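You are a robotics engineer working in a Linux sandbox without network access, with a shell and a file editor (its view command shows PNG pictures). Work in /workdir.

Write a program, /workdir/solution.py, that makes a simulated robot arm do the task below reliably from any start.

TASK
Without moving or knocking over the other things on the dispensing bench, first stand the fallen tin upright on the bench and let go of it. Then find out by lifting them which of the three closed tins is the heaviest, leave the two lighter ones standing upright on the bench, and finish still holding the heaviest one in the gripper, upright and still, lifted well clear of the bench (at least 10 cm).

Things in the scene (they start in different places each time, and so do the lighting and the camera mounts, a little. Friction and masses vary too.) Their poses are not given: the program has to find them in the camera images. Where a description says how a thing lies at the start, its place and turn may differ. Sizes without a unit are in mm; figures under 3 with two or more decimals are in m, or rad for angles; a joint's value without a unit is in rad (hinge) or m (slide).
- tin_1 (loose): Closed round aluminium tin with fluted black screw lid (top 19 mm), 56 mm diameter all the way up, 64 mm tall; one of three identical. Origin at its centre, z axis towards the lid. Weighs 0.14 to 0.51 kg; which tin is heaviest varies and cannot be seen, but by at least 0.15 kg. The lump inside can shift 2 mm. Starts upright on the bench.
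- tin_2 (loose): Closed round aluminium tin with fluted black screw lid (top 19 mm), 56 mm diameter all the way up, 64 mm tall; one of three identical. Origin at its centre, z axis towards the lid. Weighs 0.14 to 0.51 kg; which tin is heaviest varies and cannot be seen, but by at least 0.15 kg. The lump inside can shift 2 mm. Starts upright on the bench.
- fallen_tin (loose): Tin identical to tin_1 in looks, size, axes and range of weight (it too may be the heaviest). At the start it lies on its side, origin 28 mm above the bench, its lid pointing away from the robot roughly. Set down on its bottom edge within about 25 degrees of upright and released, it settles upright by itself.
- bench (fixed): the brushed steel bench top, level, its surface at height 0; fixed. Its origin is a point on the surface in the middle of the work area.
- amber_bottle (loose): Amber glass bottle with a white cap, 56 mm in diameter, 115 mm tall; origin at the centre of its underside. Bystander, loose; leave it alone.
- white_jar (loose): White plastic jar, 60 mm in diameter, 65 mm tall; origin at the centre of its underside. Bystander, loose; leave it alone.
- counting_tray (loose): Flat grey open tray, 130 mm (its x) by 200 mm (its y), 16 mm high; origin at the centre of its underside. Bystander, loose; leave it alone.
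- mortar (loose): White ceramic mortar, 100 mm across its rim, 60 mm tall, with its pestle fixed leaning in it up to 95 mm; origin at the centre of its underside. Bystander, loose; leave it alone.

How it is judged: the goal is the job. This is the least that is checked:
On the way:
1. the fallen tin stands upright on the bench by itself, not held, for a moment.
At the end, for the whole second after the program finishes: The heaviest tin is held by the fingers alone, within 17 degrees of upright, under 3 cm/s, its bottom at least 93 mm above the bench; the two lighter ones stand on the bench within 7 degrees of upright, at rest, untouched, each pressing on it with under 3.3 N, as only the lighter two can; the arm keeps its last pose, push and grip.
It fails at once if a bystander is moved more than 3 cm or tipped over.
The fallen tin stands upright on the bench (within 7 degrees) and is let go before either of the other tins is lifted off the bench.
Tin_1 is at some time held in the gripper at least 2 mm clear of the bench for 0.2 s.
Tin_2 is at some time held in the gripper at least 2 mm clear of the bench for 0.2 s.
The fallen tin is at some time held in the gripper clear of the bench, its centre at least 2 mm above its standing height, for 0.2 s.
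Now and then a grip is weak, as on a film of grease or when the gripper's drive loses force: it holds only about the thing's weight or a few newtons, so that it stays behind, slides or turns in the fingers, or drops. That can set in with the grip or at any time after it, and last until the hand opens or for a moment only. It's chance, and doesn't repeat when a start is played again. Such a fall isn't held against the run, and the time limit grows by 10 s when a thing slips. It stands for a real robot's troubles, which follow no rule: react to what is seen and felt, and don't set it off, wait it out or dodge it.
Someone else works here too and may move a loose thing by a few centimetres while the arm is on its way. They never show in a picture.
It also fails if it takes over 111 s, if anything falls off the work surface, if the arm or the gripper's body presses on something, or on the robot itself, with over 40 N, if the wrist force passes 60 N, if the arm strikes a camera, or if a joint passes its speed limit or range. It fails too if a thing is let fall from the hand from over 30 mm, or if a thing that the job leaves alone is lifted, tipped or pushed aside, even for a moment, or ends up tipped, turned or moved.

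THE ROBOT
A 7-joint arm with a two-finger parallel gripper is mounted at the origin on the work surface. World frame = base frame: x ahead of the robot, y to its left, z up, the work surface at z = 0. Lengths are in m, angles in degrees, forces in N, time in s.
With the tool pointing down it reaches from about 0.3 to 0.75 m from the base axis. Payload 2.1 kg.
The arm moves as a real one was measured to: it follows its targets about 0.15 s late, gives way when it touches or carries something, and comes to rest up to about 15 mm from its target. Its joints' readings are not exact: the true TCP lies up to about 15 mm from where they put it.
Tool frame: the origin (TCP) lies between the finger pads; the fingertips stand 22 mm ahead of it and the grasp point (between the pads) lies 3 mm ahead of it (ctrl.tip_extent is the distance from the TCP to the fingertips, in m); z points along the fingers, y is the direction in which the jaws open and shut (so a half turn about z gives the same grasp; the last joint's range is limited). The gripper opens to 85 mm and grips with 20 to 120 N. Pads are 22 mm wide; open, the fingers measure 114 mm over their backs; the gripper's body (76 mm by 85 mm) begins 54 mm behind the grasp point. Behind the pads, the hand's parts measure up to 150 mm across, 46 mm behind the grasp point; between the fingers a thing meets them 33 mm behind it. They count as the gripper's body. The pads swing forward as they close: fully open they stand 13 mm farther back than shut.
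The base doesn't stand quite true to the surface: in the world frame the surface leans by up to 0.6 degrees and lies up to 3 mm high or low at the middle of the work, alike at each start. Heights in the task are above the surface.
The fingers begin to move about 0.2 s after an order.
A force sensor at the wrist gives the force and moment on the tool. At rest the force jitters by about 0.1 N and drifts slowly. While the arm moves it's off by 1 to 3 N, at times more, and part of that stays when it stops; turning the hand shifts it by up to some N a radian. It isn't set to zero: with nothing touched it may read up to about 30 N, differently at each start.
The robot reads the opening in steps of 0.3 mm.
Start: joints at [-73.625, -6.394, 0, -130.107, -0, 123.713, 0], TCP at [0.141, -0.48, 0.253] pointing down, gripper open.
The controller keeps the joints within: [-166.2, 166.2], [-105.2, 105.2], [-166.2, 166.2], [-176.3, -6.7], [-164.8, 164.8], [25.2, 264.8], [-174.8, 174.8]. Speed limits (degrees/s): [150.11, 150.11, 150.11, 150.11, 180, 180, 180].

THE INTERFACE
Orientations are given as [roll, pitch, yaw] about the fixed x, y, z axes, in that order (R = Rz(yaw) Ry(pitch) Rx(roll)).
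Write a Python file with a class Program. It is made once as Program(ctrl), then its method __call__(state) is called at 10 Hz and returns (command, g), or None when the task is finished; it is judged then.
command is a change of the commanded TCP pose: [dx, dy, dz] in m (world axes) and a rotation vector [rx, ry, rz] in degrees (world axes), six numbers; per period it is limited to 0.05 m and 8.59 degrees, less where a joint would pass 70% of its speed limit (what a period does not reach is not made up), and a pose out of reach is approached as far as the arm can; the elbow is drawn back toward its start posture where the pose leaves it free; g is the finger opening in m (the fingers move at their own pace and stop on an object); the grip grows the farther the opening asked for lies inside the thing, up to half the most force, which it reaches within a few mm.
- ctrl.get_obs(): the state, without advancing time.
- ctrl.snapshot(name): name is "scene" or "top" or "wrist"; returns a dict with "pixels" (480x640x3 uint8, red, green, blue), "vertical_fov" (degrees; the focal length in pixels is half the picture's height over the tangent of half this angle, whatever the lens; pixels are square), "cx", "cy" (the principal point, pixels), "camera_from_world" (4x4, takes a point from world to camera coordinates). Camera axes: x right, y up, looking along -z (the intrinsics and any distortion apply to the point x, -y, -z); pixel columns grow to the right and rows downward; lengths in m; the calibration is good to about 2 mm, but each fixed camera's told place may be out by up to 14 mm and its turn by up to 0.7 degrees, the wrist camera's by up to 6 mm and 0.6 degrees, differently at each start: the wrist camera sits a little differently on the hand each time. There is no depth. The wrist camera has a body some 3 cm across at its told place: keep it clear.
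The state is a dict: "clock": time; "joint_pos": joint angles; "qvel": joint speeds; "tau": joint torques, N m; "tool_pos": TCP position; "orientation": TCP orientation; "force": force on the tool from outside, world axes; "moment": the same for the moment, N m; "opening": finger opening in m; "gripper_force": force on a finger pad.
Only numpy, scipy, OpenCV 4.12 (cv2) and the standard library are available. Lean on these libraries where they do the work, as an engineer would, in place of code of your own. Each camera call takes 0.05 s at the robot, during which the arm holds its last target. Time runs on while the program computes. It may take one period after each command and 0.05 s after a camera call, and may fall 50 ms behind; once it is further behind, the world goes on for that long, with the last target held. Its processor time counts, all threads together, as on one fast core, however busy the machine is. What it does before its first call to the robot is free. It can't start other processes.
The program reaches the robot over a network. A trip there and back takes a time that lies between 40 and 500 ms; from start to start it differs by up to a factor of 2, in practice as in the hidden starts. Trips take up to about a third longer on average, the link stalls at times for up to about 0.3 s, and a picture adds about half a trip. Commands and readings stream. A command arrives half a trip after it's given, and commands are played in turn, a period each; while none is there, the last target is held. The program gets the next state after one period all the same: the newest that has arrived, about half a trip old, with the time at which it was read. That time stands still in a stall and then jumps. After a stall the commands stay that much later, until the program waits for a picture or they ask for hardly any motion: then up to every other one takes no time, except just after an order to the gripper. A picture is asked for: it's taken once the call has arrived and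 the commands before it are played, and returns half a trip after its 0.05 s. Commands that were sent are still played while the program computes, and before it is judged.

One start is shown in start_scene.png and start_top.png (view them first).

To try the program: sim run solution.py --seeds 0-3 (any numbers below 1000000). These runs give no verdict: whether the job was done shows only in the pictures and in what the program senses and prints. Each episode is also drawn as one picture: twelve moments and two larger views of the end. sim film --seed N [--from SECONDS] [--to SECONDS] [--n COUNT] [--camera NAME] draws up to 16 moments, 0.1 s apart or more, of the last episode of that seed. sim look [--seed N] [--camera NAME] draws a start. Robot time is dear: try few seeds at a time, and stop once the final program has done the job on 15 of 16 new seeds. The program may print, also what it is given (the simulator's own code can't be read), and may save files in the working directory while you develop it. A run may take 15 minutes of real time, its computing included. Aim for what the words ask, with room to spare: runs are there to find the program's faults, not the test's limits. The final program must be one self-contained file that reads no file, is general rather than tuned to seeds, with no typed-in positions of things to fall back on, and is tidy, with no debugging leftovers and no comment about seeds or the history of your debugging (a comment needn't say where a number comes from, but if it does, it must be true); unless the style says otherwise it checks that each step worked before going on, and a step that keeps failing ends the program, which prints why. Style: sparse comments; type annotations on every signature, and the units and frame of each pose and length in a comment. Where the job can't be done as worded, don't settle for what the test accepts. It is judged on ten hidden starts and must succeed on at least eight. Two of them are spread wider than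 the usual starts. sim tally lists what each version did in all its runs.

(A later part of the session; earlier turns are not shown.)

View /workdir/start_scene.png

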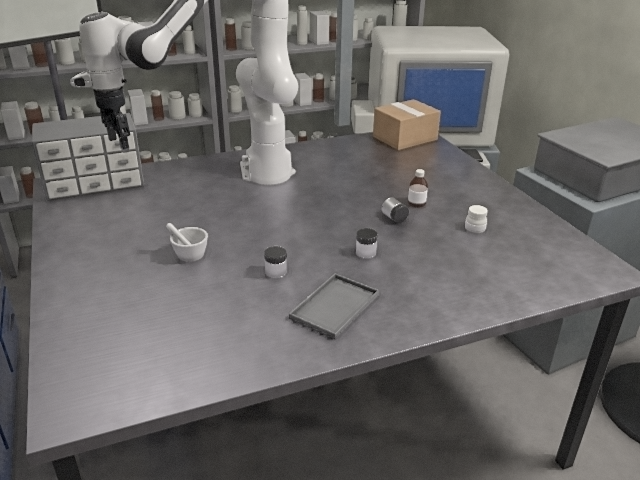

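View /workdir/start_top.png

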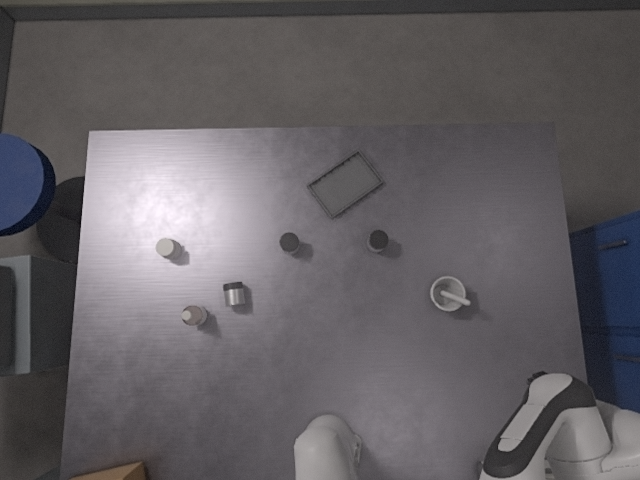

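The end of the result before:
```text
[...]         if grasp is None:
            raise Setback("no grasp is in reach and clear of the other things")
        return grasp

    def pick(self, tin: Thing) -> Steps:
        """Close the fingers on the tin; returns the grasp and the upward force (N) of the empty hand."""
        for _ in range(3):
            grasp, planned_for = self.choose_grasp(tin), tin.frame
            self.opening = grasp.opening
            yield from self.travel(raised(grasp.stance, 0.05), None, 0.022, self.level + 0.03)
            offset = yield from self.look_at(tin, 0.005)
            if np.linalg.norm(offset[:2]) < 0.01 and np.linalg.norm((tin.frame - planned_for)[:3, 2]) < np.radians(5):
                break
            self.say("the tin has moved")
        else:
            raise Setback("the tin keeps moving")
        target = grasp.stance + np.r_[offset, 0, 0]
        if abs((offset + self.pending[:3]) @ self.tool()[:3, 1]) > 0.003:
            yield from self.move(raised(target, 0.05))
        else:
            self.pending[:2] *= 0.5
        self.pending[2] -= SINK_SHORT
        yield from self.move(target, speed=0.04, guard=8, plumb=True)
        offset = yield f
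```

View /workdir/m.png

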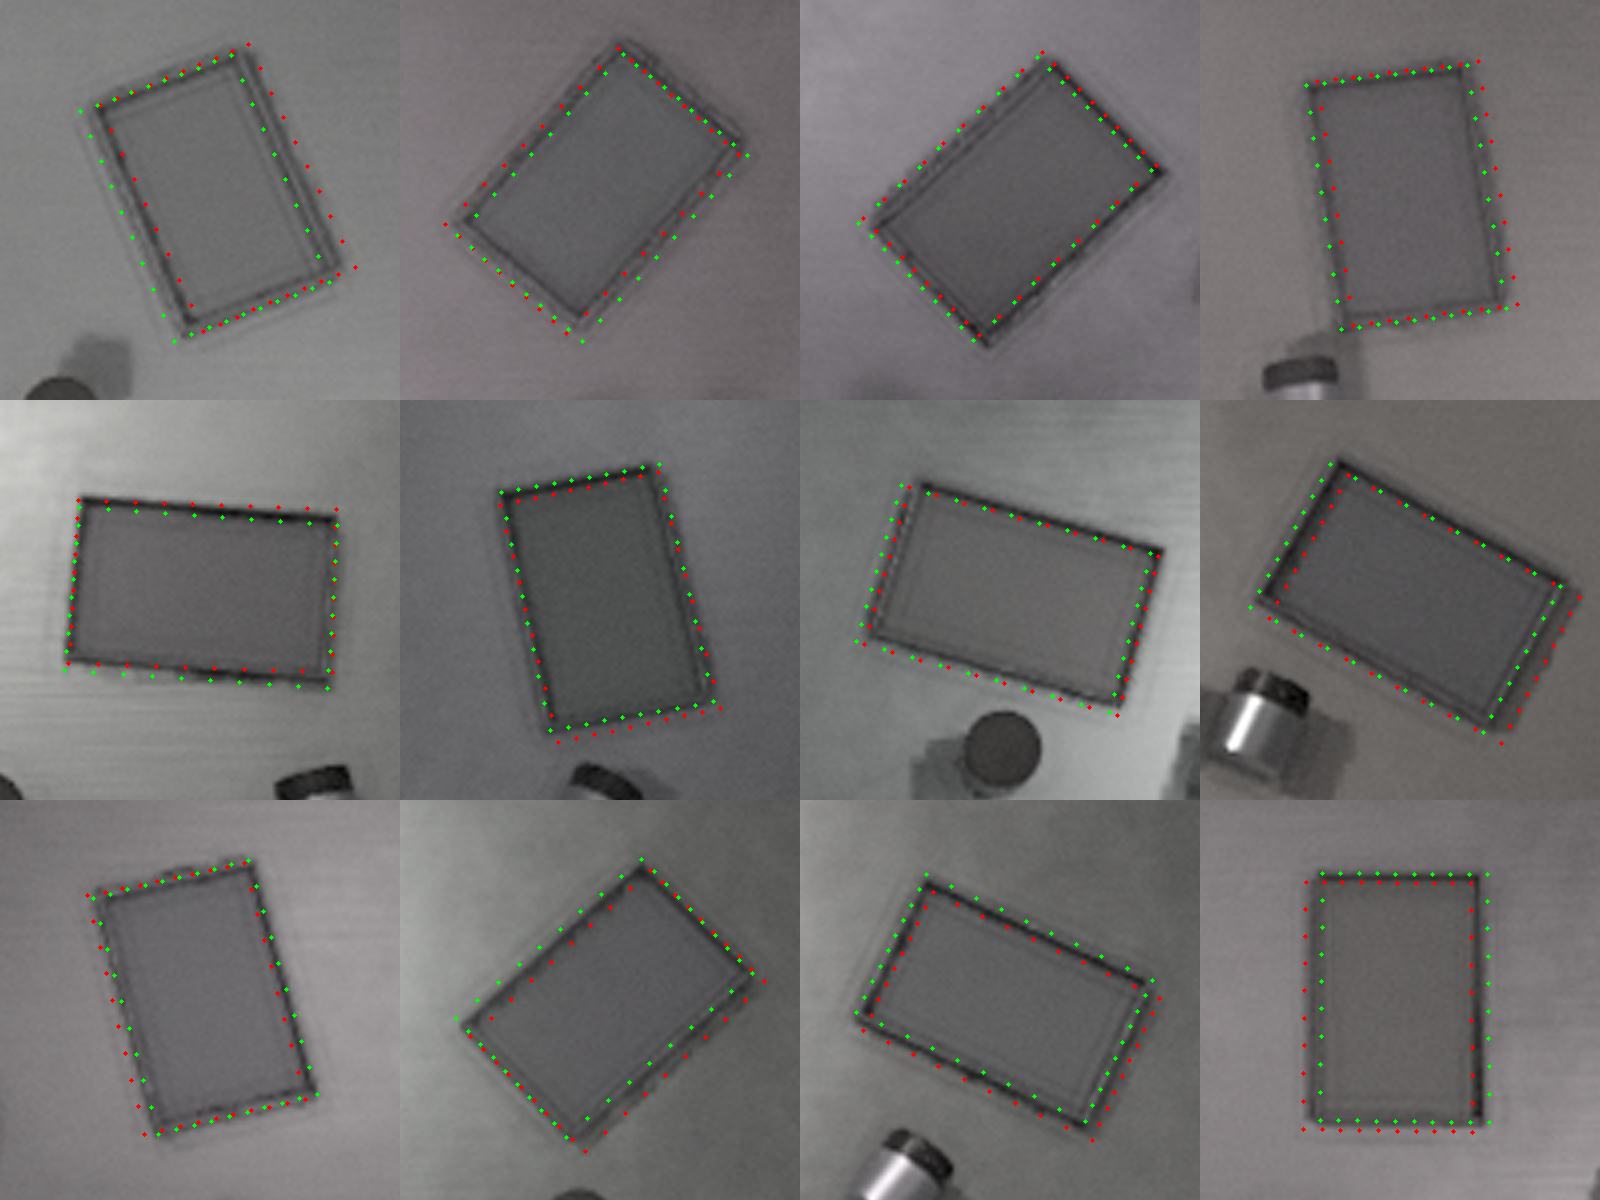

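```bash
cd /workdir && md5sum solution.py; sim run solution.py --seeds 208-215 > fin2.log 2>&1; cat fin2.log
```

```bash
cd /workdir && sed -n '/def pick/,$p' solution.py; cat fin1.log
```

```text
b5222223dafc215ee1c94514742cf7d3  solution.py
seed 208: ran (75.58 s, 3.02 s of it while the program computed)
  peaks (forces smoothed over 0.04 s; joint_speed as a share of its limit): {'wrist_N': 12.48, 'joint_speed': 0.44}
  printed:
     11.6 s: laying the fallen tin where it can be stood up
     25.4 s: standing the fallen tin up
     45.5 s: tin 2 weighs 0.29 kg
     58.1 s: tin 1 weighs 0.17 kg
     72.3 s: tin 3 weighs 0.48 kg
     74.2 s: holding tin 3, the heaviest
seed 209: ran (62.89 s, 2.16 s of it while the program computed)
  peaks (forces smoothed over 0.04 s; joint_speed as a share of its limit): {'wrist_N': 9.44, 'joint_speed': 0.59}
  printed:
     13.9 s: standing the fallen tin up
     32.3 s: tin 3 weighs 0.19 kg
     46.0 s: tin 1 weighs 0.29 kg
     59.4 s: tin 2 weighs 0.52 kg
     61.5 s: holding tin 2, the heaviest
seed 210: ran (76.8 s, 2.66 s of it while the program computed)
  peaks (forces smoothed over 0.04 s; joint_speed as a share of its limit): {'wrist_N': 13.91, 'joint_speed': 0.56}
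  printed:
     13.6 s: standing the fallen tin up
     31.9 s: tin 3 weighs 0.27 kg
     45.3 s: tin 1 weighs 0.52 kg
     59.1 s: tin 2 weighs 0.15 kg
     73.2 s: tin 1 weighs 0.50 kg
     75.4 s: holding tin 1, the heaviest
seed 211: ran (60.69 s, 2.47 s of it while the program computed)
  peaks (forces smoothed over 0.04 s; joint_speed as a share of its limit): {'wrist_N': 10.25, 'joint_speed': 0.56}
  printed:
     11.8 s: standing the fallen tin up
     30.7 s: tin 1 weighs 0.18 kg
     43.7 s: tin 2 weighs 0.25 kg
     57.4 s: tin 3 weighs 0.50 kg
     59.3 s: holding tin 3, the heaviest
seed 212: ran (72.15 s, 2.55 s of it while the program computed)
  peaks (forces smoothed over 0.04 s; joint_speed as a share of its limit): {'wrist_N': 10.2, 'joint_speed': 0.61}
  printed:
     12.5 s: standing the fallen tin up
     30.4 s: tin 3 weighs 0.23 kg
     43.1 s: tin 2 weighs 0.50 kg
     56.0 s: tin 1 weighs 0.15 kg
     68.8 s: tin 2 weighs 0.50 kg
     70.8 s: holding tin 2, the heaviest
seed 213: ran (72.52 s, 2.4 s of it while the program computed)
  peaks (forces smoothed over 0.04 s; joint_speed as a share of its limit): {'wrist_N': 9.4, 'joint_speed': 0.55}
  printed:
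     11.9 s: standing the fallen tin up
     28.9 s: tin 3 weighs 0.18 kg
     42.0 s: tin 1 weighs 0.48 kg
     55.8 s: tin 2 weighs 0.26 kg
     69.1 s: tin 1 weighs 0.48 kg
     71.1 s: holding tin 1, the heaviest
seed 214: ran (73.65 s, 2.48 s of it while the program computed)
  peaks (forces smoothed over 0.04 s; joint_speed as a share of its limit): {'wrist_N': 10.25, 'joint_speed': 0.55}
  printed:
     12.2 s: standing the fallen tin up
     29.2 s: tin 3 weighs 0.19 kg
     42.5 s: tin 2 weighs 0.46 kg
     56.2 s: tin 1 weighs 0.23 kg
     70.1 s: tin 2 weighs 0.43 kg
     72.3 s: holding tin 2, the heaviest
seed 215: ran (75.77 s, 2.47 s of it while the program computed)
  peaks (forces smoothed over 0.04 s; joint_speed as a share of its limit): {'wrist_N': 11.44, 'joint_speed': 0.49}
  printed:
     12.0 s: standing the fallen tin up
     31.1 s: tin 3 weighs 0.17 kg
     45.0 s: tin 2 weighs 0.46 kg
     58.7 s: tin 1 weighs 0.27 kg
     72.2 s: tin 2 weighs 0.44 kg
     74.4 s: holding tin 2, the heaviest
seed 208 drawn, picture: /workdir/pics/film_121_208.png
seed 209 drawn, picture: /workdir/pics/film_121_209.png
seed 210 drawn, picture: /workdir/pics/film_121_210.png
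seed 211 drawn, picture: /workdir/pics/film_121_211.png
seed 212 drawn, picture: /workdir/pics/film_121_212.png
seed 213 drawn, picture: /workdir/pics/film_121_213.png
seed 214 drawn, picture: /workdir/pics/film_121_214.png
seed 215 drawn, picture: /workdir/pics/film_121_215.png
8 run
```

```text
    def pick(self, tin: Thing) -> Steps:
        """Close the fingers on the tin; returns the grasp and the upward force (N) of the empty hand."""
        for _ in range(3):
            grasp, planned_for = self.choose_grasp(tin), tin.frame
            self.opening = grasp.opening
            yield from self.travel(raised(grasp.stance, 0.05), None, 0.022, self.level + 0.03)
            offset = yield from self.look_at(tin, 0.005)
            if np.linalg.norm(offset[:2]) < 0.01 and np.linalg.norm((tin.frame - planned_for)[:3, 2]) < np.radians(5):
                break
            self.say("the tin has moved")
        else:
            raise Setback("the tin keeps moving")
        target = grasp.stance + np.r_[offset, 0, 0]
        if abs((offset + self.pending[:3]) @ self.tool()[:3, 1]) > 0.003:
            yield from self.move(raised(target, 0.05))
        else:
            self.pending[:2] *= 0.5
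        self.pending[2] -= SINK_SHORT
        yield from self.move(target, speed=0.04, guard=8, plumb=True)
        offset = yield from self.look_at(tin, 0.0015)
        miss = offset + self.pending[:3]
        if np.linalg.norm(miss) > 0.015:
            raise Setback("the tin isn't between the pads")
        if np.any(np.abs(miss @ self.tool()[:3, :3]) > [0.005, 0.0035, 0.005]):
            yield from self.move(target + np.r_[offset, 0, 0], guard=8)
            yield from self.settle()
        self.pending = np.zeros(6)
        empty = yield from self.read_force(2)
        yield from self.set_fingers(SQUEEZE)
        if abs(self.state["opening"] - grasp.width) > 0.005:
            raise Setback("the fingers didn't close on the tin")
        self.held = np.linalg.inv(self.tool()) @ tin.frame
        self.held[1, 3] = 0
        self.look_in_hand(settling=True)
        return grasp, empty

    def set_down(self, tin: Thing, gap: float) -> Steps:
        """Lower the held tin, about gap (m) above the bench, until it is felt to touch, and let go."""
        hanging, lowered, pending = self.state["force"][2], 0.0, self.pending * [1, 1, 0, 1, 1, 1]
        while lowered < max(gap, 0) + 0.05:
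            self.check_grip()
            step = float(np.clip(0.5 * (gap + 0.003 - lowered), 0.0018, 0.007))
            high = self.height_held(self.tool()) > 0.02
            if self.state["force"][2] > hanging + (14 if high else 3.5 if step < 0.002 else 6):
                break
            lowered, self.stance = lowered + step, raised(self.stance, -step)
            yield from self.send(np.r_[-step * Z, 0, 0, 0] + self.slack(-step) + 0.3 * pending)
            pending = 0.7 * pending
        self.pending = np.zeros(6)
        self.stance = raised(self.stance, 2 * step)
        yield from self.send(np.r_[2 * step * Z, 0, 0, 0])
        frame = self.tool() @ self.held
        if frame[2, 2] > 0.8:
            tin.frame = pose(np.eye(3), np.r_[frame[:2, 3], self.level + TIN_HALF])
        else:
            tin.frame = pose(lying(heading_of(frame[:3, 2])), np.r_[frame[:2, 3], self.level + TIN_RADIUS])
        self.held = None
        yield from self.release(tin)

    def release(self, tin: Thing) -> Steps:
        """Open as far as the neighbours allow and rise clear."""
        obstacles = blocks(self.others(tin))
        opening = next((w for w in (OPEN, 0.076) if hand_clearance(self.stance, w, obstacles) > 0.012), 0.068)
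        yield from self.set_fingers(max(opening, min(self.state["opening"] + 0.01, OPEN)))
        if self.state["opening"] < self.opening - 0.004:
            raise GiveUp("the fingers don't open")
        yield from self.move(raised(self.stance, max(self.level + 0.15 - self.stance[2], 0)), speed=0.13)

    def height_held(self, tool: Array) -> float:
        """Height (m) of the held tin's lowest point above the bench."""
        return float(tin_points(tool @ self.held)[:, 2].min() - self.level)

    def stand_up(self, tin: Thing) -> Steps:
        """Stand a fallen tin up; if it is too far or hemmed in for that, first lay it in the open."""
        grasp, empty = yield from self.pick(tin)
        yield from self.move(raised(self.stance, 0.04), speed=0.05, plumb=True)
        yield from self.wait(3)
        steady, tool = self.look_in_hand()
        if not steady:
            raise Setback("the tin slipped as it was lifted")
        self.note_error(tool)
        tin.seems_heavy = empty - self.state["force"][2] > HEAVY
        stand, obstacles = grasp.can_stand, blocks(self.others(tin))
        for _ in range(2):
            stand = stand and tilt_for(self.held, True) is not None
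            place = plan_placing(self.stance, self.held, stand, self.level, obstacles)
            if place is None:
                raise Setback("there is no free place for the tin")
            self.say("standing the fallen tin up" if stand else "laying the fallen tin where it can be stood up")
            yield from self.travel(raised(place, 0.035), tin, 0.035, self.level + 0.025)
            yield from self.wait(3)
            steady, tool = self.look_in_hand()
            self.note_error(tool)
            if steady:
                break
            self.say("the tin slipped on the way")
        yield from self.set_down(tin, self.height_held(tool))

    def weigh(self, tin: Thing) -> Steps:
        """Lift and weigh an upright tin, and keep it if it is the heaviest; returns whether it is kept."""
        _, empty = yield from self.pick(tin)
        yield from self.move(raised(self.stance, 0.03), speed=0.04, plumb=True)
        yield from self.wait(5)
        weight = empty - (yield from self.read_force(5))
        steady, tool = self.look_in_hand()
        if not steady or self.height_held(tool) < 0.008 or weight < 0.6:
            raise Setback("the tin slipped as it was lifted")
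        tin.weights.append(weight)
        self.say(f"tin {self.tins.index(tin) + 1} weighs {weight / 9.81:.2f} kg")
        if self.doubtful() or self.next_tin() is not tin:
            yield from self.set_down(tin, self.height_held(tool))
            yield from self.look_at(tin)
            return False
        yield from self.move(raised(self.stance, 0.13 - self.height_held(tool)), speed=0.09)
        yield from self.settle()
        steady, tool = self.look_in_hand()
        if not steady or self.height_held(tool) < 0.11 or (tool @ self.held)[2, 2] < np.cos(np.radians(9)):
            raise Setback("the tin slipped as it was raised")
        if self.state["gripper_force"] < 20:
            raise Setback("the grip is too weak to keep holding the tin")
        return True

    def recover(self, tin: Thing) -> Steps:
        """Get back to an open, empty hand above the bench, setting down a tin that is still held."""
        yield from self.settle()
        if self.held is not None:
            _, tool = self.look_in_hand()
            yield from self.set_down(tin, self.height_held(tool))
            return
        if self.opening == SQUEEZE:
            tin.frame = shifted(tin.frame, (self.state["tool_pos"] - tin.position) * [1, 1, 0])
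        yield from self.release(tin)

    # Deciding

    def by_weight(self) -> list[Thing]:
        return sorted(self.tins, key=lambda tin: -np.median(tin.weights))

    def doubtful(self) -> list[Thing]:
        """The tins that still need weighing: those never weighed, or once more if the result is unclear."""
        if not all(tin.weights for tin in self.tins):
            return [tin for tin in self.tins if not tin.weights]
        order = self.by_weight()
        first, second = (np.median(tin.weights) for tin in order[:2])
        suspects = order if first < HEAVY - 0.2 else order[:2] if first - second < 0.8 else []
        return [tin for tin in suspects if len(tin.weights) < 2]

    def next_tin(self) -> Thing:
        """A fallen tin comes first. One that seems heavy is weighed last, so that it needn't be put back."""
        due = [tin for tin in self.tins if not tin.upright] or self.doubtful() or self.by_weight()[:1]
        return min(due, key=lambda tin: (tin.seems_heavy, distance(tin.position, self.stance)))

    def run(self) -> Steps:
        self.stance = stance_at(self.state["tool_pos"], np.radians(self.state["orientation"][2]), 0)
        self.calibrate()
        self.things = self.take_stock(one_fallen=True)
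        setbacks, turns, tin, shaken = 0, 0, self.next_tin(), False
        while setbacks < 7 and turns < 6:
            try:
                if shaken:
                    yield from self.recover(tin)
                    shaken = False
                yield from self.hover(tin)
                if not tin.upright:
                    turns += 1
                    yield from self.stand_up(tin)
                    continue
                if tin is self.next_tin() and (yield from self.weigh(tin)):
                    self.say(f"holding tin {self.tins.index(tin) + 1}, the heaviest")
                    return
                tin = self.next_tin()
            except Setback as reason:
                self.say(str(reason))
                setbacks, shaken, last = setbacks + 1, True, reason
        if setbacks >= 7:
            raise GiveUp(f"too many setbacks, the last being that {last}")
        raise GiveUp("the fallen tin won't stay upright")
seed 200: ran (70.07 s, 2.58 s of it while the program computed)
  peaks (forces smoothed over 0.04 s; joint_speed as a share of its limit): {'wrist_N': 10.99, 'joint_speed': 0.56}
  printed:
     10.9 s: laying the fallen tin where it can be stood up
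     24.4 s: standing the fallen tin up
     41.0 s: tin 3 weighs 0.18 kg
     53.9 s: tin 1 weighs 0.25 kg
     66.8 s: tin 2 weighs 0.47 kg
     68.7 s: holding tin 2, the heaviest
seed 201: ran (90.08 s, 2.92 s of it while the program computed)
  peaks (forces smoothed over 0.04 s; joint_speed as a share of its limit): {'wrist_N': 11.44, 'joint_speed': 0.67}
  printed:
     12.4 s: laying the fallen tin where it can be stood up
     28.6 s: standing the fallen tin up
     46.3 s: tin 3 weighs 0.26 kg
     60.0 s: tin 1 weighs 0.51 kg
     73.2 s: tin 2 weighs 0.19 kg
     86.5 s: tin 1 weighs 0.50 kg
     88.7 s: holding tin 1, the heaviest
seed 202: ran (76.38 s, 2.44 s of it while the program computed)
  peaks (forces smoothed over 0.04 s; joint_speed as a share of its limit): {'wrist_N': 10.32, 'joint_speed': 0.55}
  printed:
     13.8 s: standing the fallen tin up
     31.1 s: tin 3 weighs 0.24 kg
     44.4 s: tin 2 weighs 0.52 kg
     58.8 s: tin 1 weighs 0.18 kg
     72.8 s: tin 2 weighs 0.50 kg
     75.0 s: holding tin 2, the heaviest
seed 203: ran (70.81 s, 2.27 s of it while the program computed)
  peaks (forces smoothed over 0.04 s; joint_speed as a share of its limit): {'wrist_N': 9.82, 'joint_speed': 0.53}
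  printed:
     15.3 s: standing the fallen tin up
     39.2 s: tin 1 weighs 0.26 kg
     53.0 s: tin 3 weighs 0.19 kg
     67.2 s: tin 2 weighs 0.44 kg
     69.4 s: holding tin 2, the heaviest
seed 204: ran (72.42 s, 2.41 s of it while the program computed)
  peaks (forces smoothed over 0.04 s; joint_speed as a share of its limit): {'wrist_N': 9.59, 'joint_speed': 0.61}
  printed:
     11.3 s: standing the fallen tin up
     27.8 s: tin 3 weighs 0.21 kg
     41.2 s: tin 1 weighs 0.50 kg
     55.2 s: tin 2 weighs 0.29 kg
     69.1 s: tin 1 weighs 0.49 kg
     71.0 s: holding tin 1, the heaviest
seed 205: ran (66.66 s, 2.67 s of it while the program computed)
  peaks (forces smoothed over 0.04 s; joint_speed as a share of its limit): {'wrist_N': 9.09, 'joint_speed': 0.56}
  printed:
     13.3 s: standing the fallen tin up
     31.3 s: tin 3 weighs 0.20 kg
     48.9 s: tin 1 weighs 0.25 kg
     62.9 s: tin 2 weighs 0.51 kg
     65.2 s: holding tin 2, the heaviest
seed 206: ran (88.54 s, 2.73 s of it while the program computed)
  peaks (forces smoothed over 0.04 s; joint_speed as a share of its limit): {'wrist_N': 10.49, 'joint_speed': 0.56}
  printed:
     13.2 s: standing the fallen tin up
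     30.9 s: the tin slipped as it was lifted
     43.2 s: tin 3 weighs 0.22 kg
     56.3 s: tin 2 weighs 0.50 kg
     70.8 s: tin 1 weighs 0.26 kg
     85.1 s: tin 2 weighs 0.48 kg
     87.2 s: holding tin 2, the heaviest
seed 207: ran (74.81 s, 2.76 s of it while the program computed)
  peaks (forces smoothed over 0.04 s; joint_speed as a share of its limit): {'wrist_N': 11.32, 'joint_speed': 0.54}
  printed:
     11.2 s: laying the fallen tin where it can be stood up
     25.6 s: standing the fallen tin up
     44.4 s: tin 1 weighs 0.26 kg
     57.7 s: tin 2 weighs 0.19 kg
     71.5 s: tin 3 weighs 0.45 kg
     73.5 s: holding tin 3, the heaviest
seed 200 drawn, picture: /workdir/pics/film_113_200.png
seed 201 drawn, picture: /workdir/pics/film_113_201.png
seed 202 drawn, picture: /workdir/pics/film_113_202.png
seed 203 drawn, picture: /workdir/pics/film_113_203.png
seed 204 drawn, picture: /workdir/pics/film_113_204.png
seed 205 drawn, picture: /workdir/pics/film_113_205.png
seed 206 drawn, picture: /workdir/pics/film_113_206.png
seed 207 drawn, picture: /workdir/pics/film_113_207.png
8 run
```

View /workdir/pics/film_121_208.png

```bash
cd /workdir && sim film --seed 208 --n 2 --camera top; python3 -c "
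import cv2,glob,os
f=max(glob.glob('pics/*'),key=os.path.getmtime);print(f,cv2.imread(f).shape,cv2.imread('pics/film_121_208.png').shape)"; sim tally | tail -30
```

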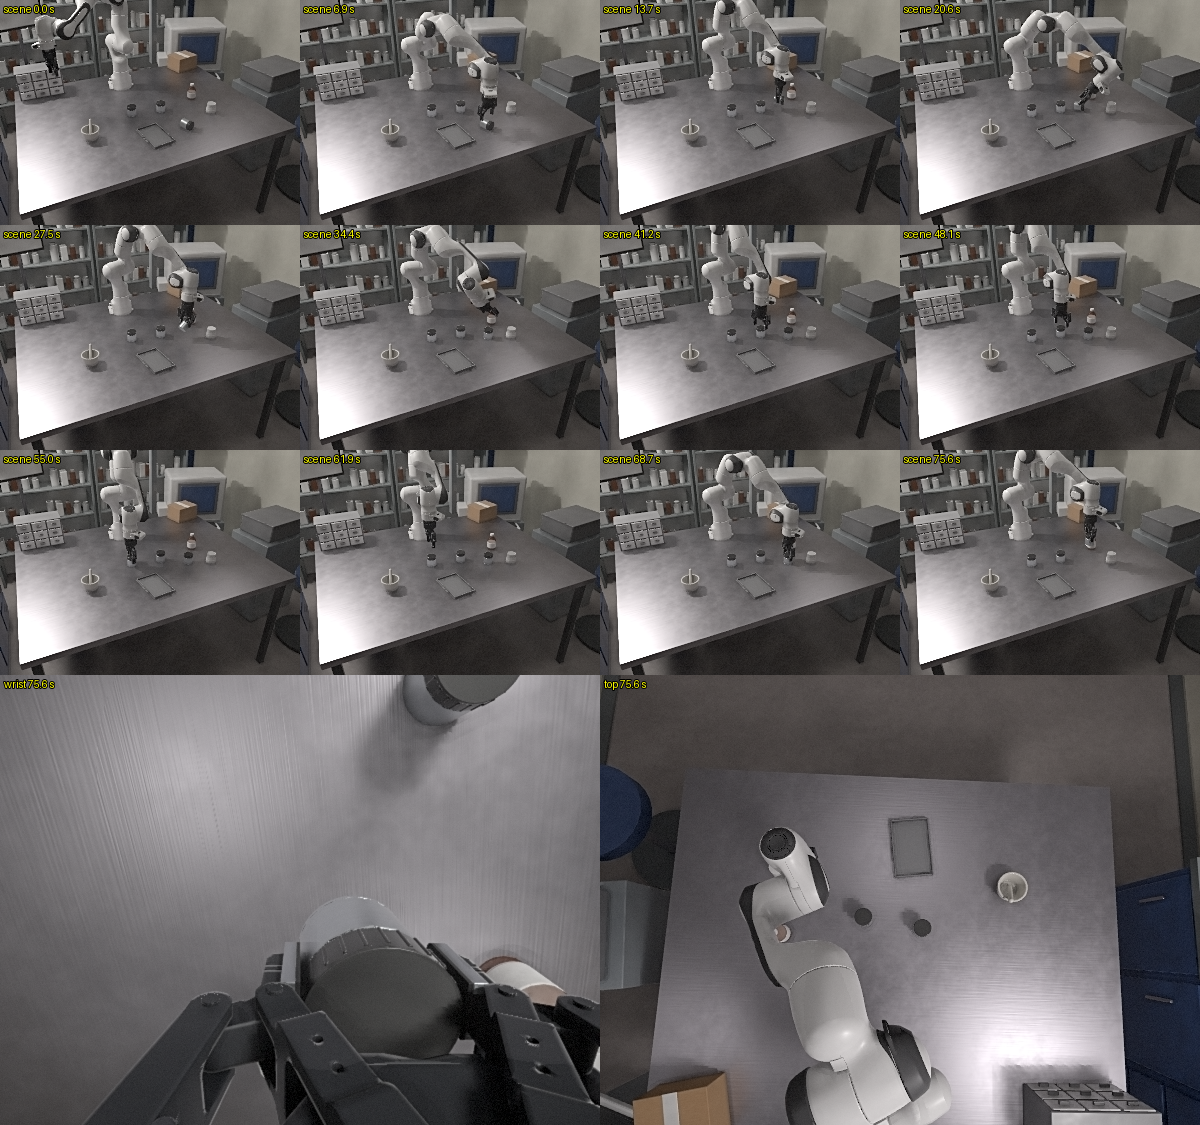

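```text
picture: /workdir/pics/part_0_208.png
pics/part_0_208.png (450, 1200, 3) (1125, 1200, 3)
version 1, probe.py: 1 runs, on seeds 1; peak wrist force 1 N, highest fall 0 mm, largest shift of a thing to be left alone 0 mm
version 2, grab.py: 24 runs, on seeds 0-23; peak wrist force 0 N, highest fall 0 mm, largest shift of a thing to be left alone 0 mm
version 3, grab.py: 56 runs, on seeds 0-23,100-131; peak wrist force 0 N, highest fall 0 mm, largest shift of a thing to be left alone 0 mm
version 4, dev.py: 1 runs, on seeds 1; peak wrist force 10 N, highest fall 0 mm, largest shift of a thing to be left alone 56 mm
version 5, dev.py: 1 runs, on seeds 1; peak wrist force 11 N, highest fall 0 mm, largest shift of a thing to be left alone 41 mm
version 6, dev.py: 3 runs, on seeds 0,4,15; peak wrist force 13 N, highest fall 1 mm, largest shift of a thing to be left alone 215 mm
version 7, dev.py: 6 runs, on seeds 6-7,13,24-26; peak wrist force 12 N, highest fall 0 mm, largest shift of a thing to be left alone 218 mm
version 8, dev.py: 8 runs, on seeds 20,27-33; peak wrist force 12 N, highest fall 0 mm, largest shift of a thing to be left alone 173 mm
version 9, dev.py: 4 runs, on seeds 108,114,122,125; peak wrist force 11 N, highest fall 1 mm, largest shift of a thing to be left alone 282 mm
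version 10, lost.py: 1 runs, on seeds 106; peak wrist force 10 N, highest fall 1 mm, largest shift of a thing to be left alone 132 mm
version 11, solution.py as it stands: 16 runs, on seeds 200-215; peak wrist force 14 N, highest fall 1 mm, largest shift of a thing to be left alone 256 mm
```

```bash
cd /workdir && mkdir -p chk && for s in $(seq 200 215); do for c in top scene; do f=$(sim film --seed $s --n 2 --camera $c | sed 's/picture: //'); cp $f chk/${c}_$s.png; done; done; sim --help 2>&1 | head -40; sim tally --help 2>&1 | head; python3 - <<'E'
import cv2,numpy as np
for c,(y0,y1,x0,x1) in (('top',(90,330,100,500)),('scene',(130,370,110,510))):
  ims=[]
  for s in range(200,216):
    im=cv2.imread(f'chk/{c}_{s}.png');a,b=(cv2.cvtColor(i,cv2.COLOR_BGR2GRAY) for i in (im[:,:600],im[:,600:]))
    o=np.dstack([b,b,a])[y0:y1,x0:x1];o=cv2.convertScaleAbs(o,alpha=1.3);o=cv2.resize(o,None,fx=1.25,fy=1.25,interpolation=cv2.INTER_CUBIC)
    cv2.putText(o,str(s),(5,20),0,.7,(0,255,255),2);ims.append(o)
  cv2.imwrite(f'chk/{c}.png',np.vstack([np.hstack(ims[i:i+4]) for i in range(0,16,4)]))
E
```

View /workdir/chk/top.png

View /workdir/chk/scene.png

```text
usage: sim [-h] {run,look,film,tally} ...

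positional arguments:
  {run,look,film,tally}

options:
  -h, --help            show this help message and exit
usage: sim tally [-h] [program]

positional arguments:
  program

options:
  -h, --help  show this help message and exit
```

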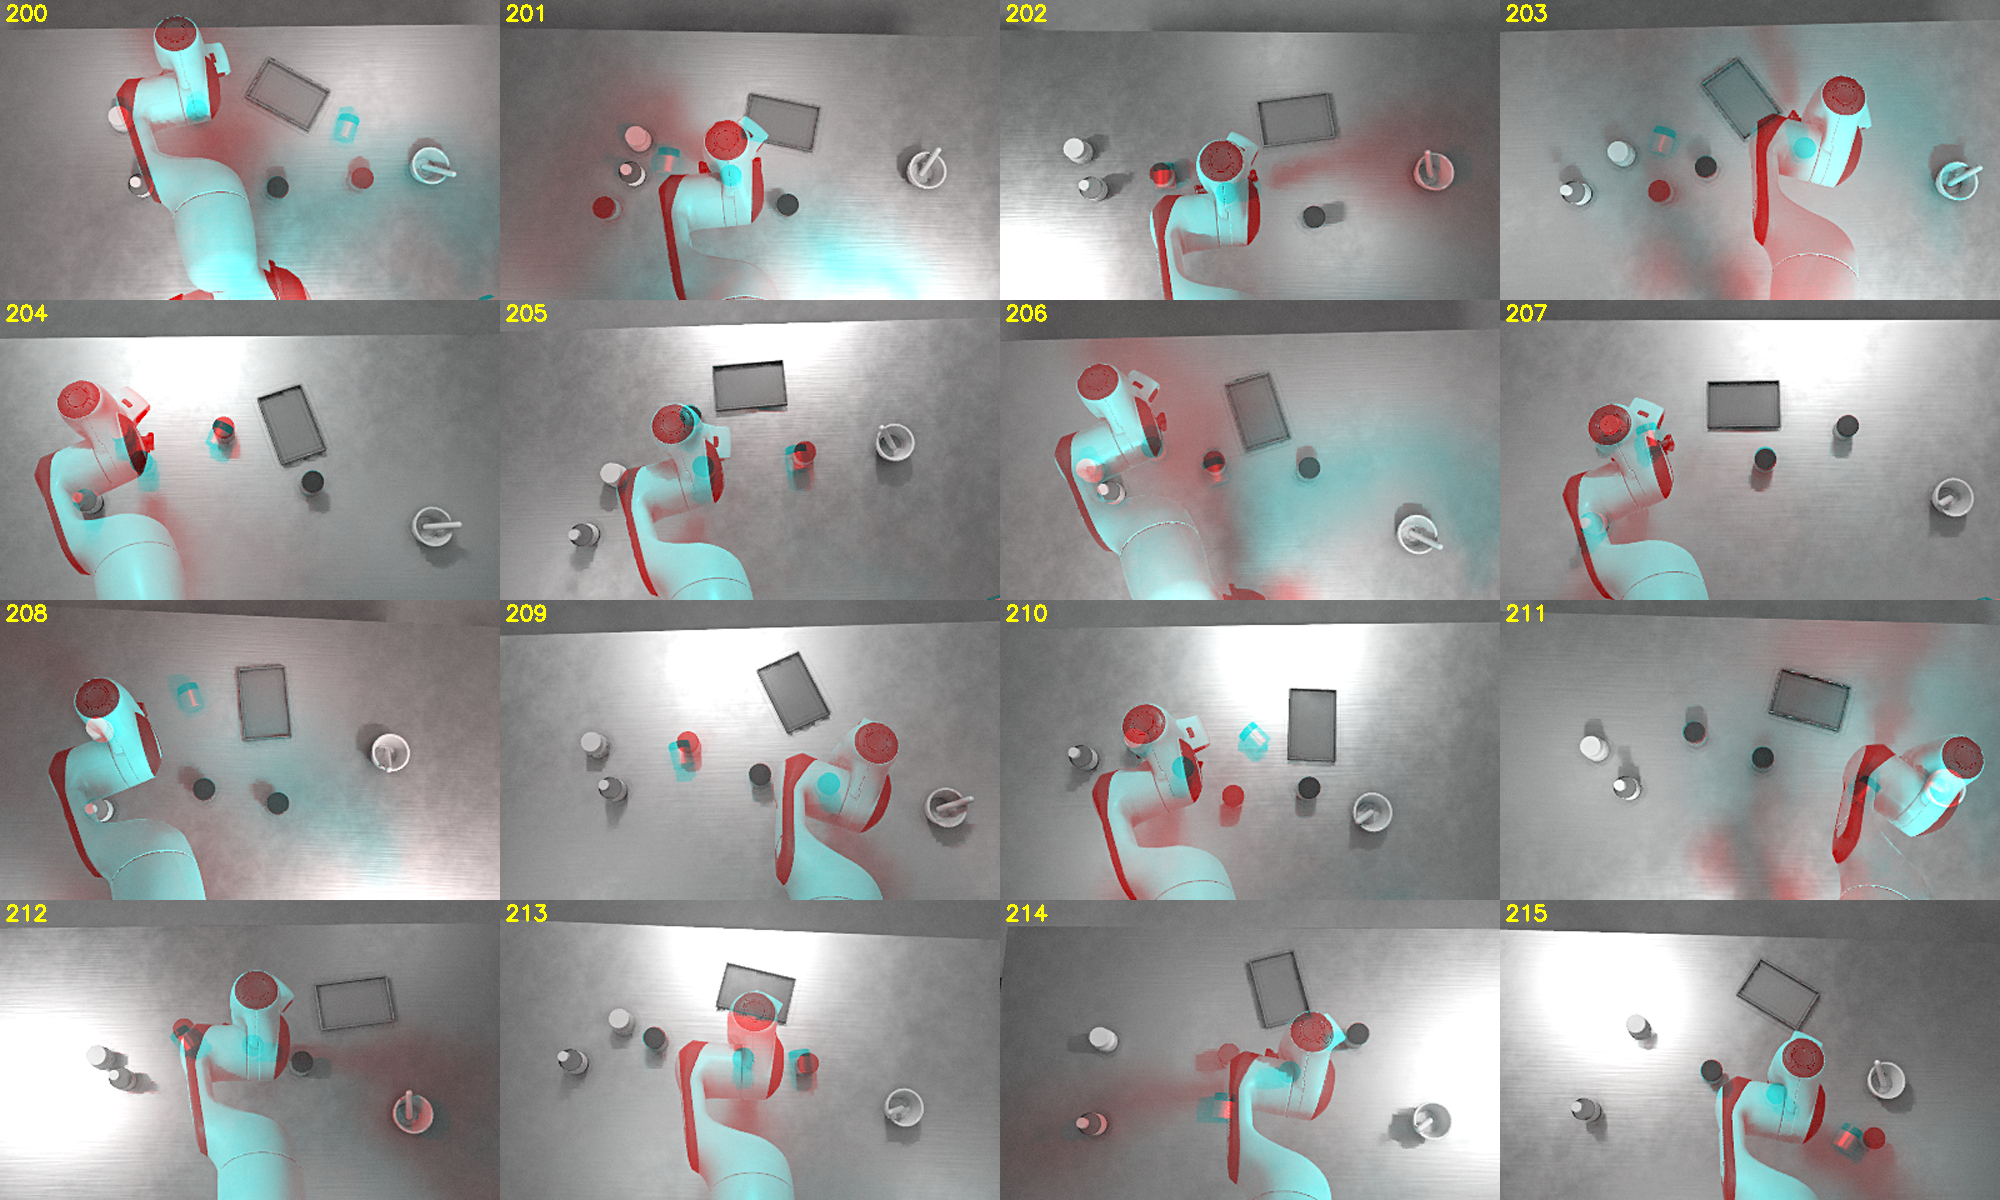

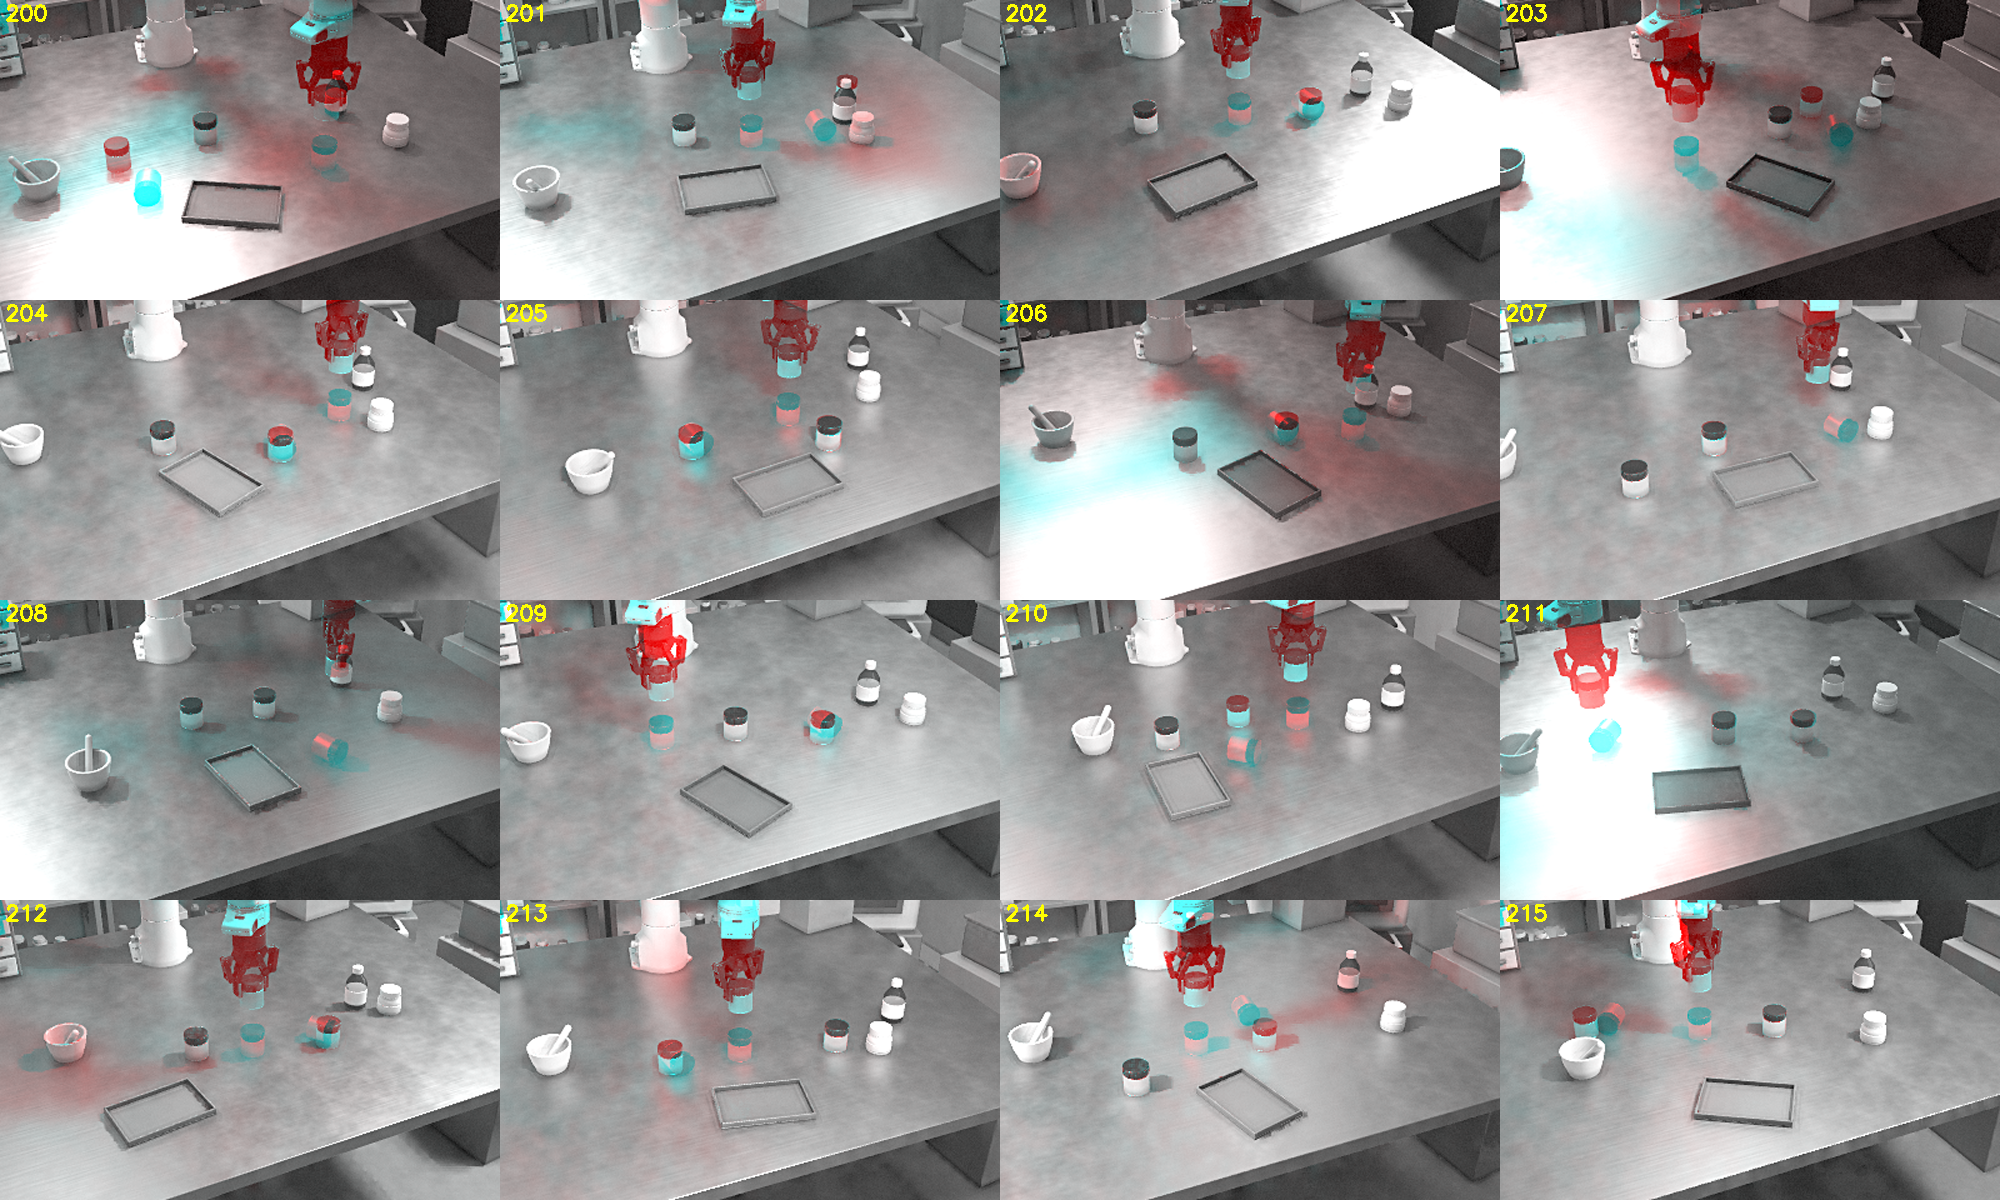

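```bash
cd /workdir && f=$(sim film --seed 208 --from 0 --to 56 --n 2 --camera top | sed 's/picture: //'); cp $f chk/a.png; f=$(sim film --seed 206 --from 26 --to 35 --n 8 --camera wrist | sed 's/picture: //'); cp $f chk/b.png; python3 - <<'E'
import cv2,numpy as np
a=cv2.imread('chk/a.png');cv2.imwrite('chk/a2.png',cv2.resize(np.hstack([a[120:300,130:380],a[120:300,730:980]]),None,fx=3,fy=3,interpolation=cv2.INTER_CUBIC))
E
md5sum solution.py; grep -n -i -E "seed|open\(|dbg|debug" solution.py
```

View /workdir/chk/a2.png

View /workdir/chk/b.png

```text
b5222223dafc215ee1c94514742cf7d3  solution.py
```

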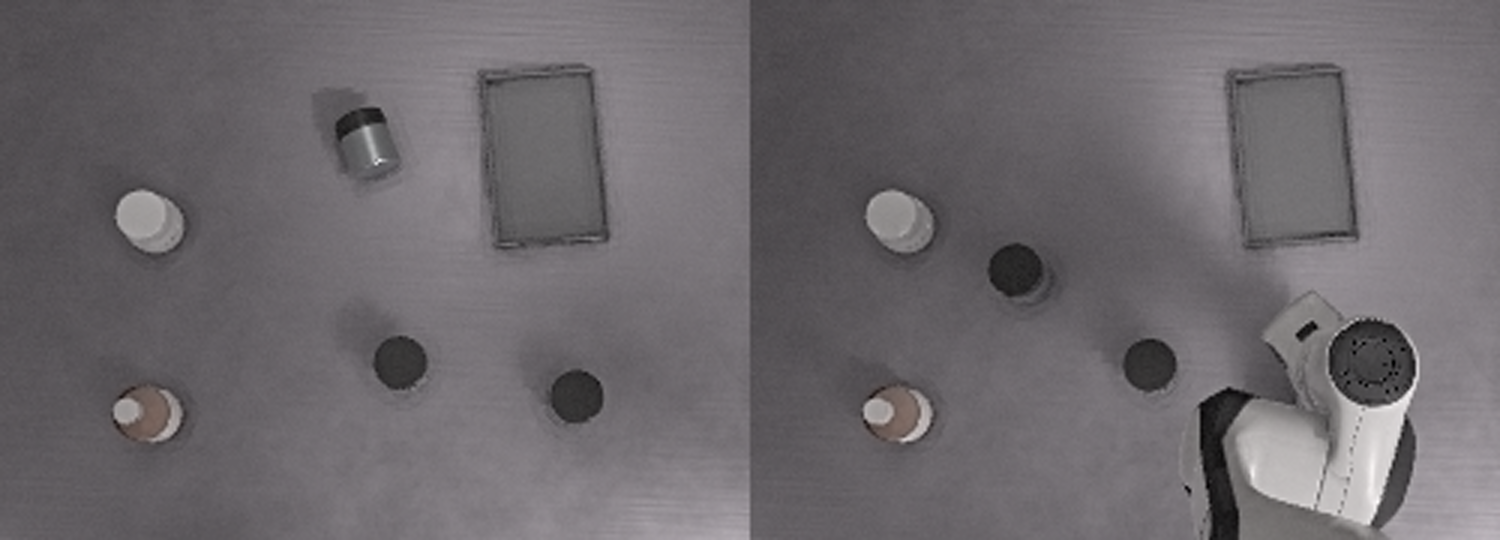

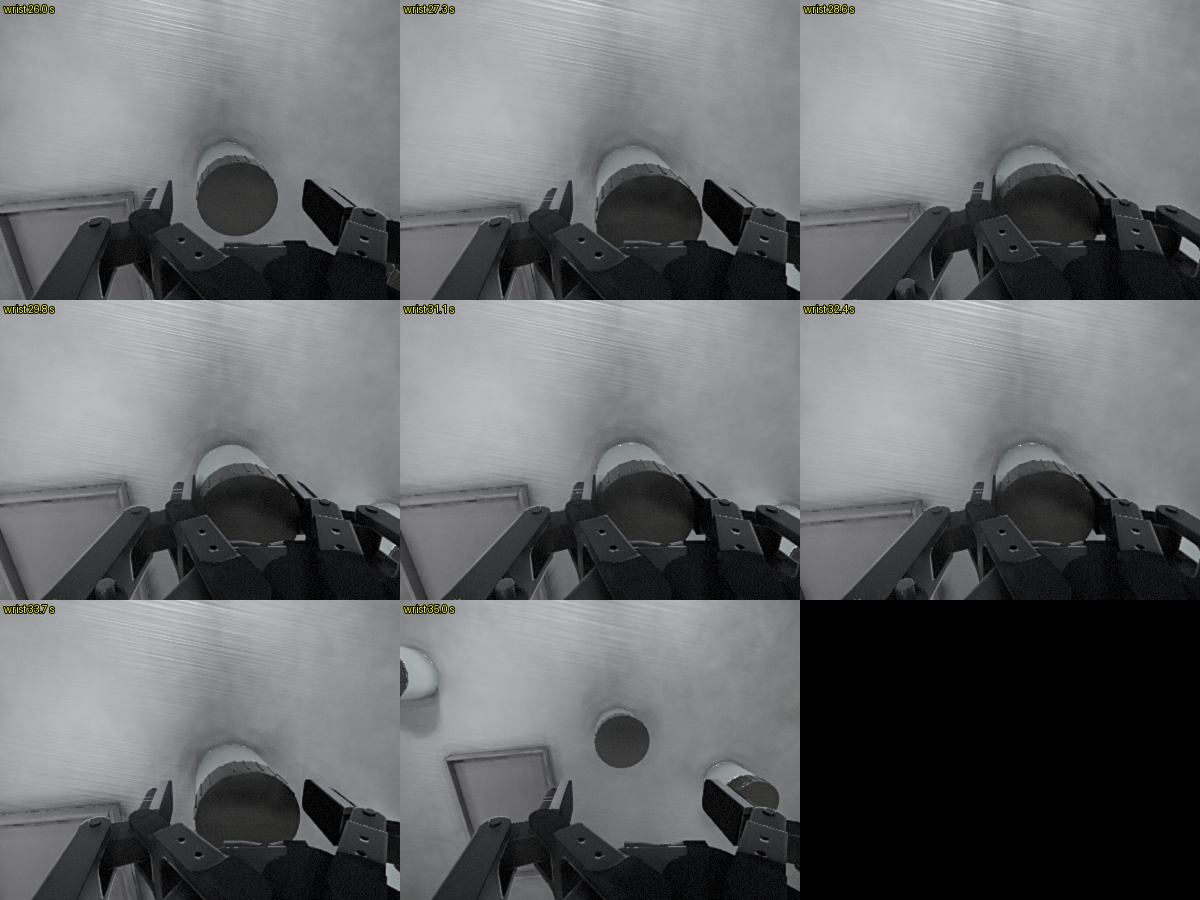

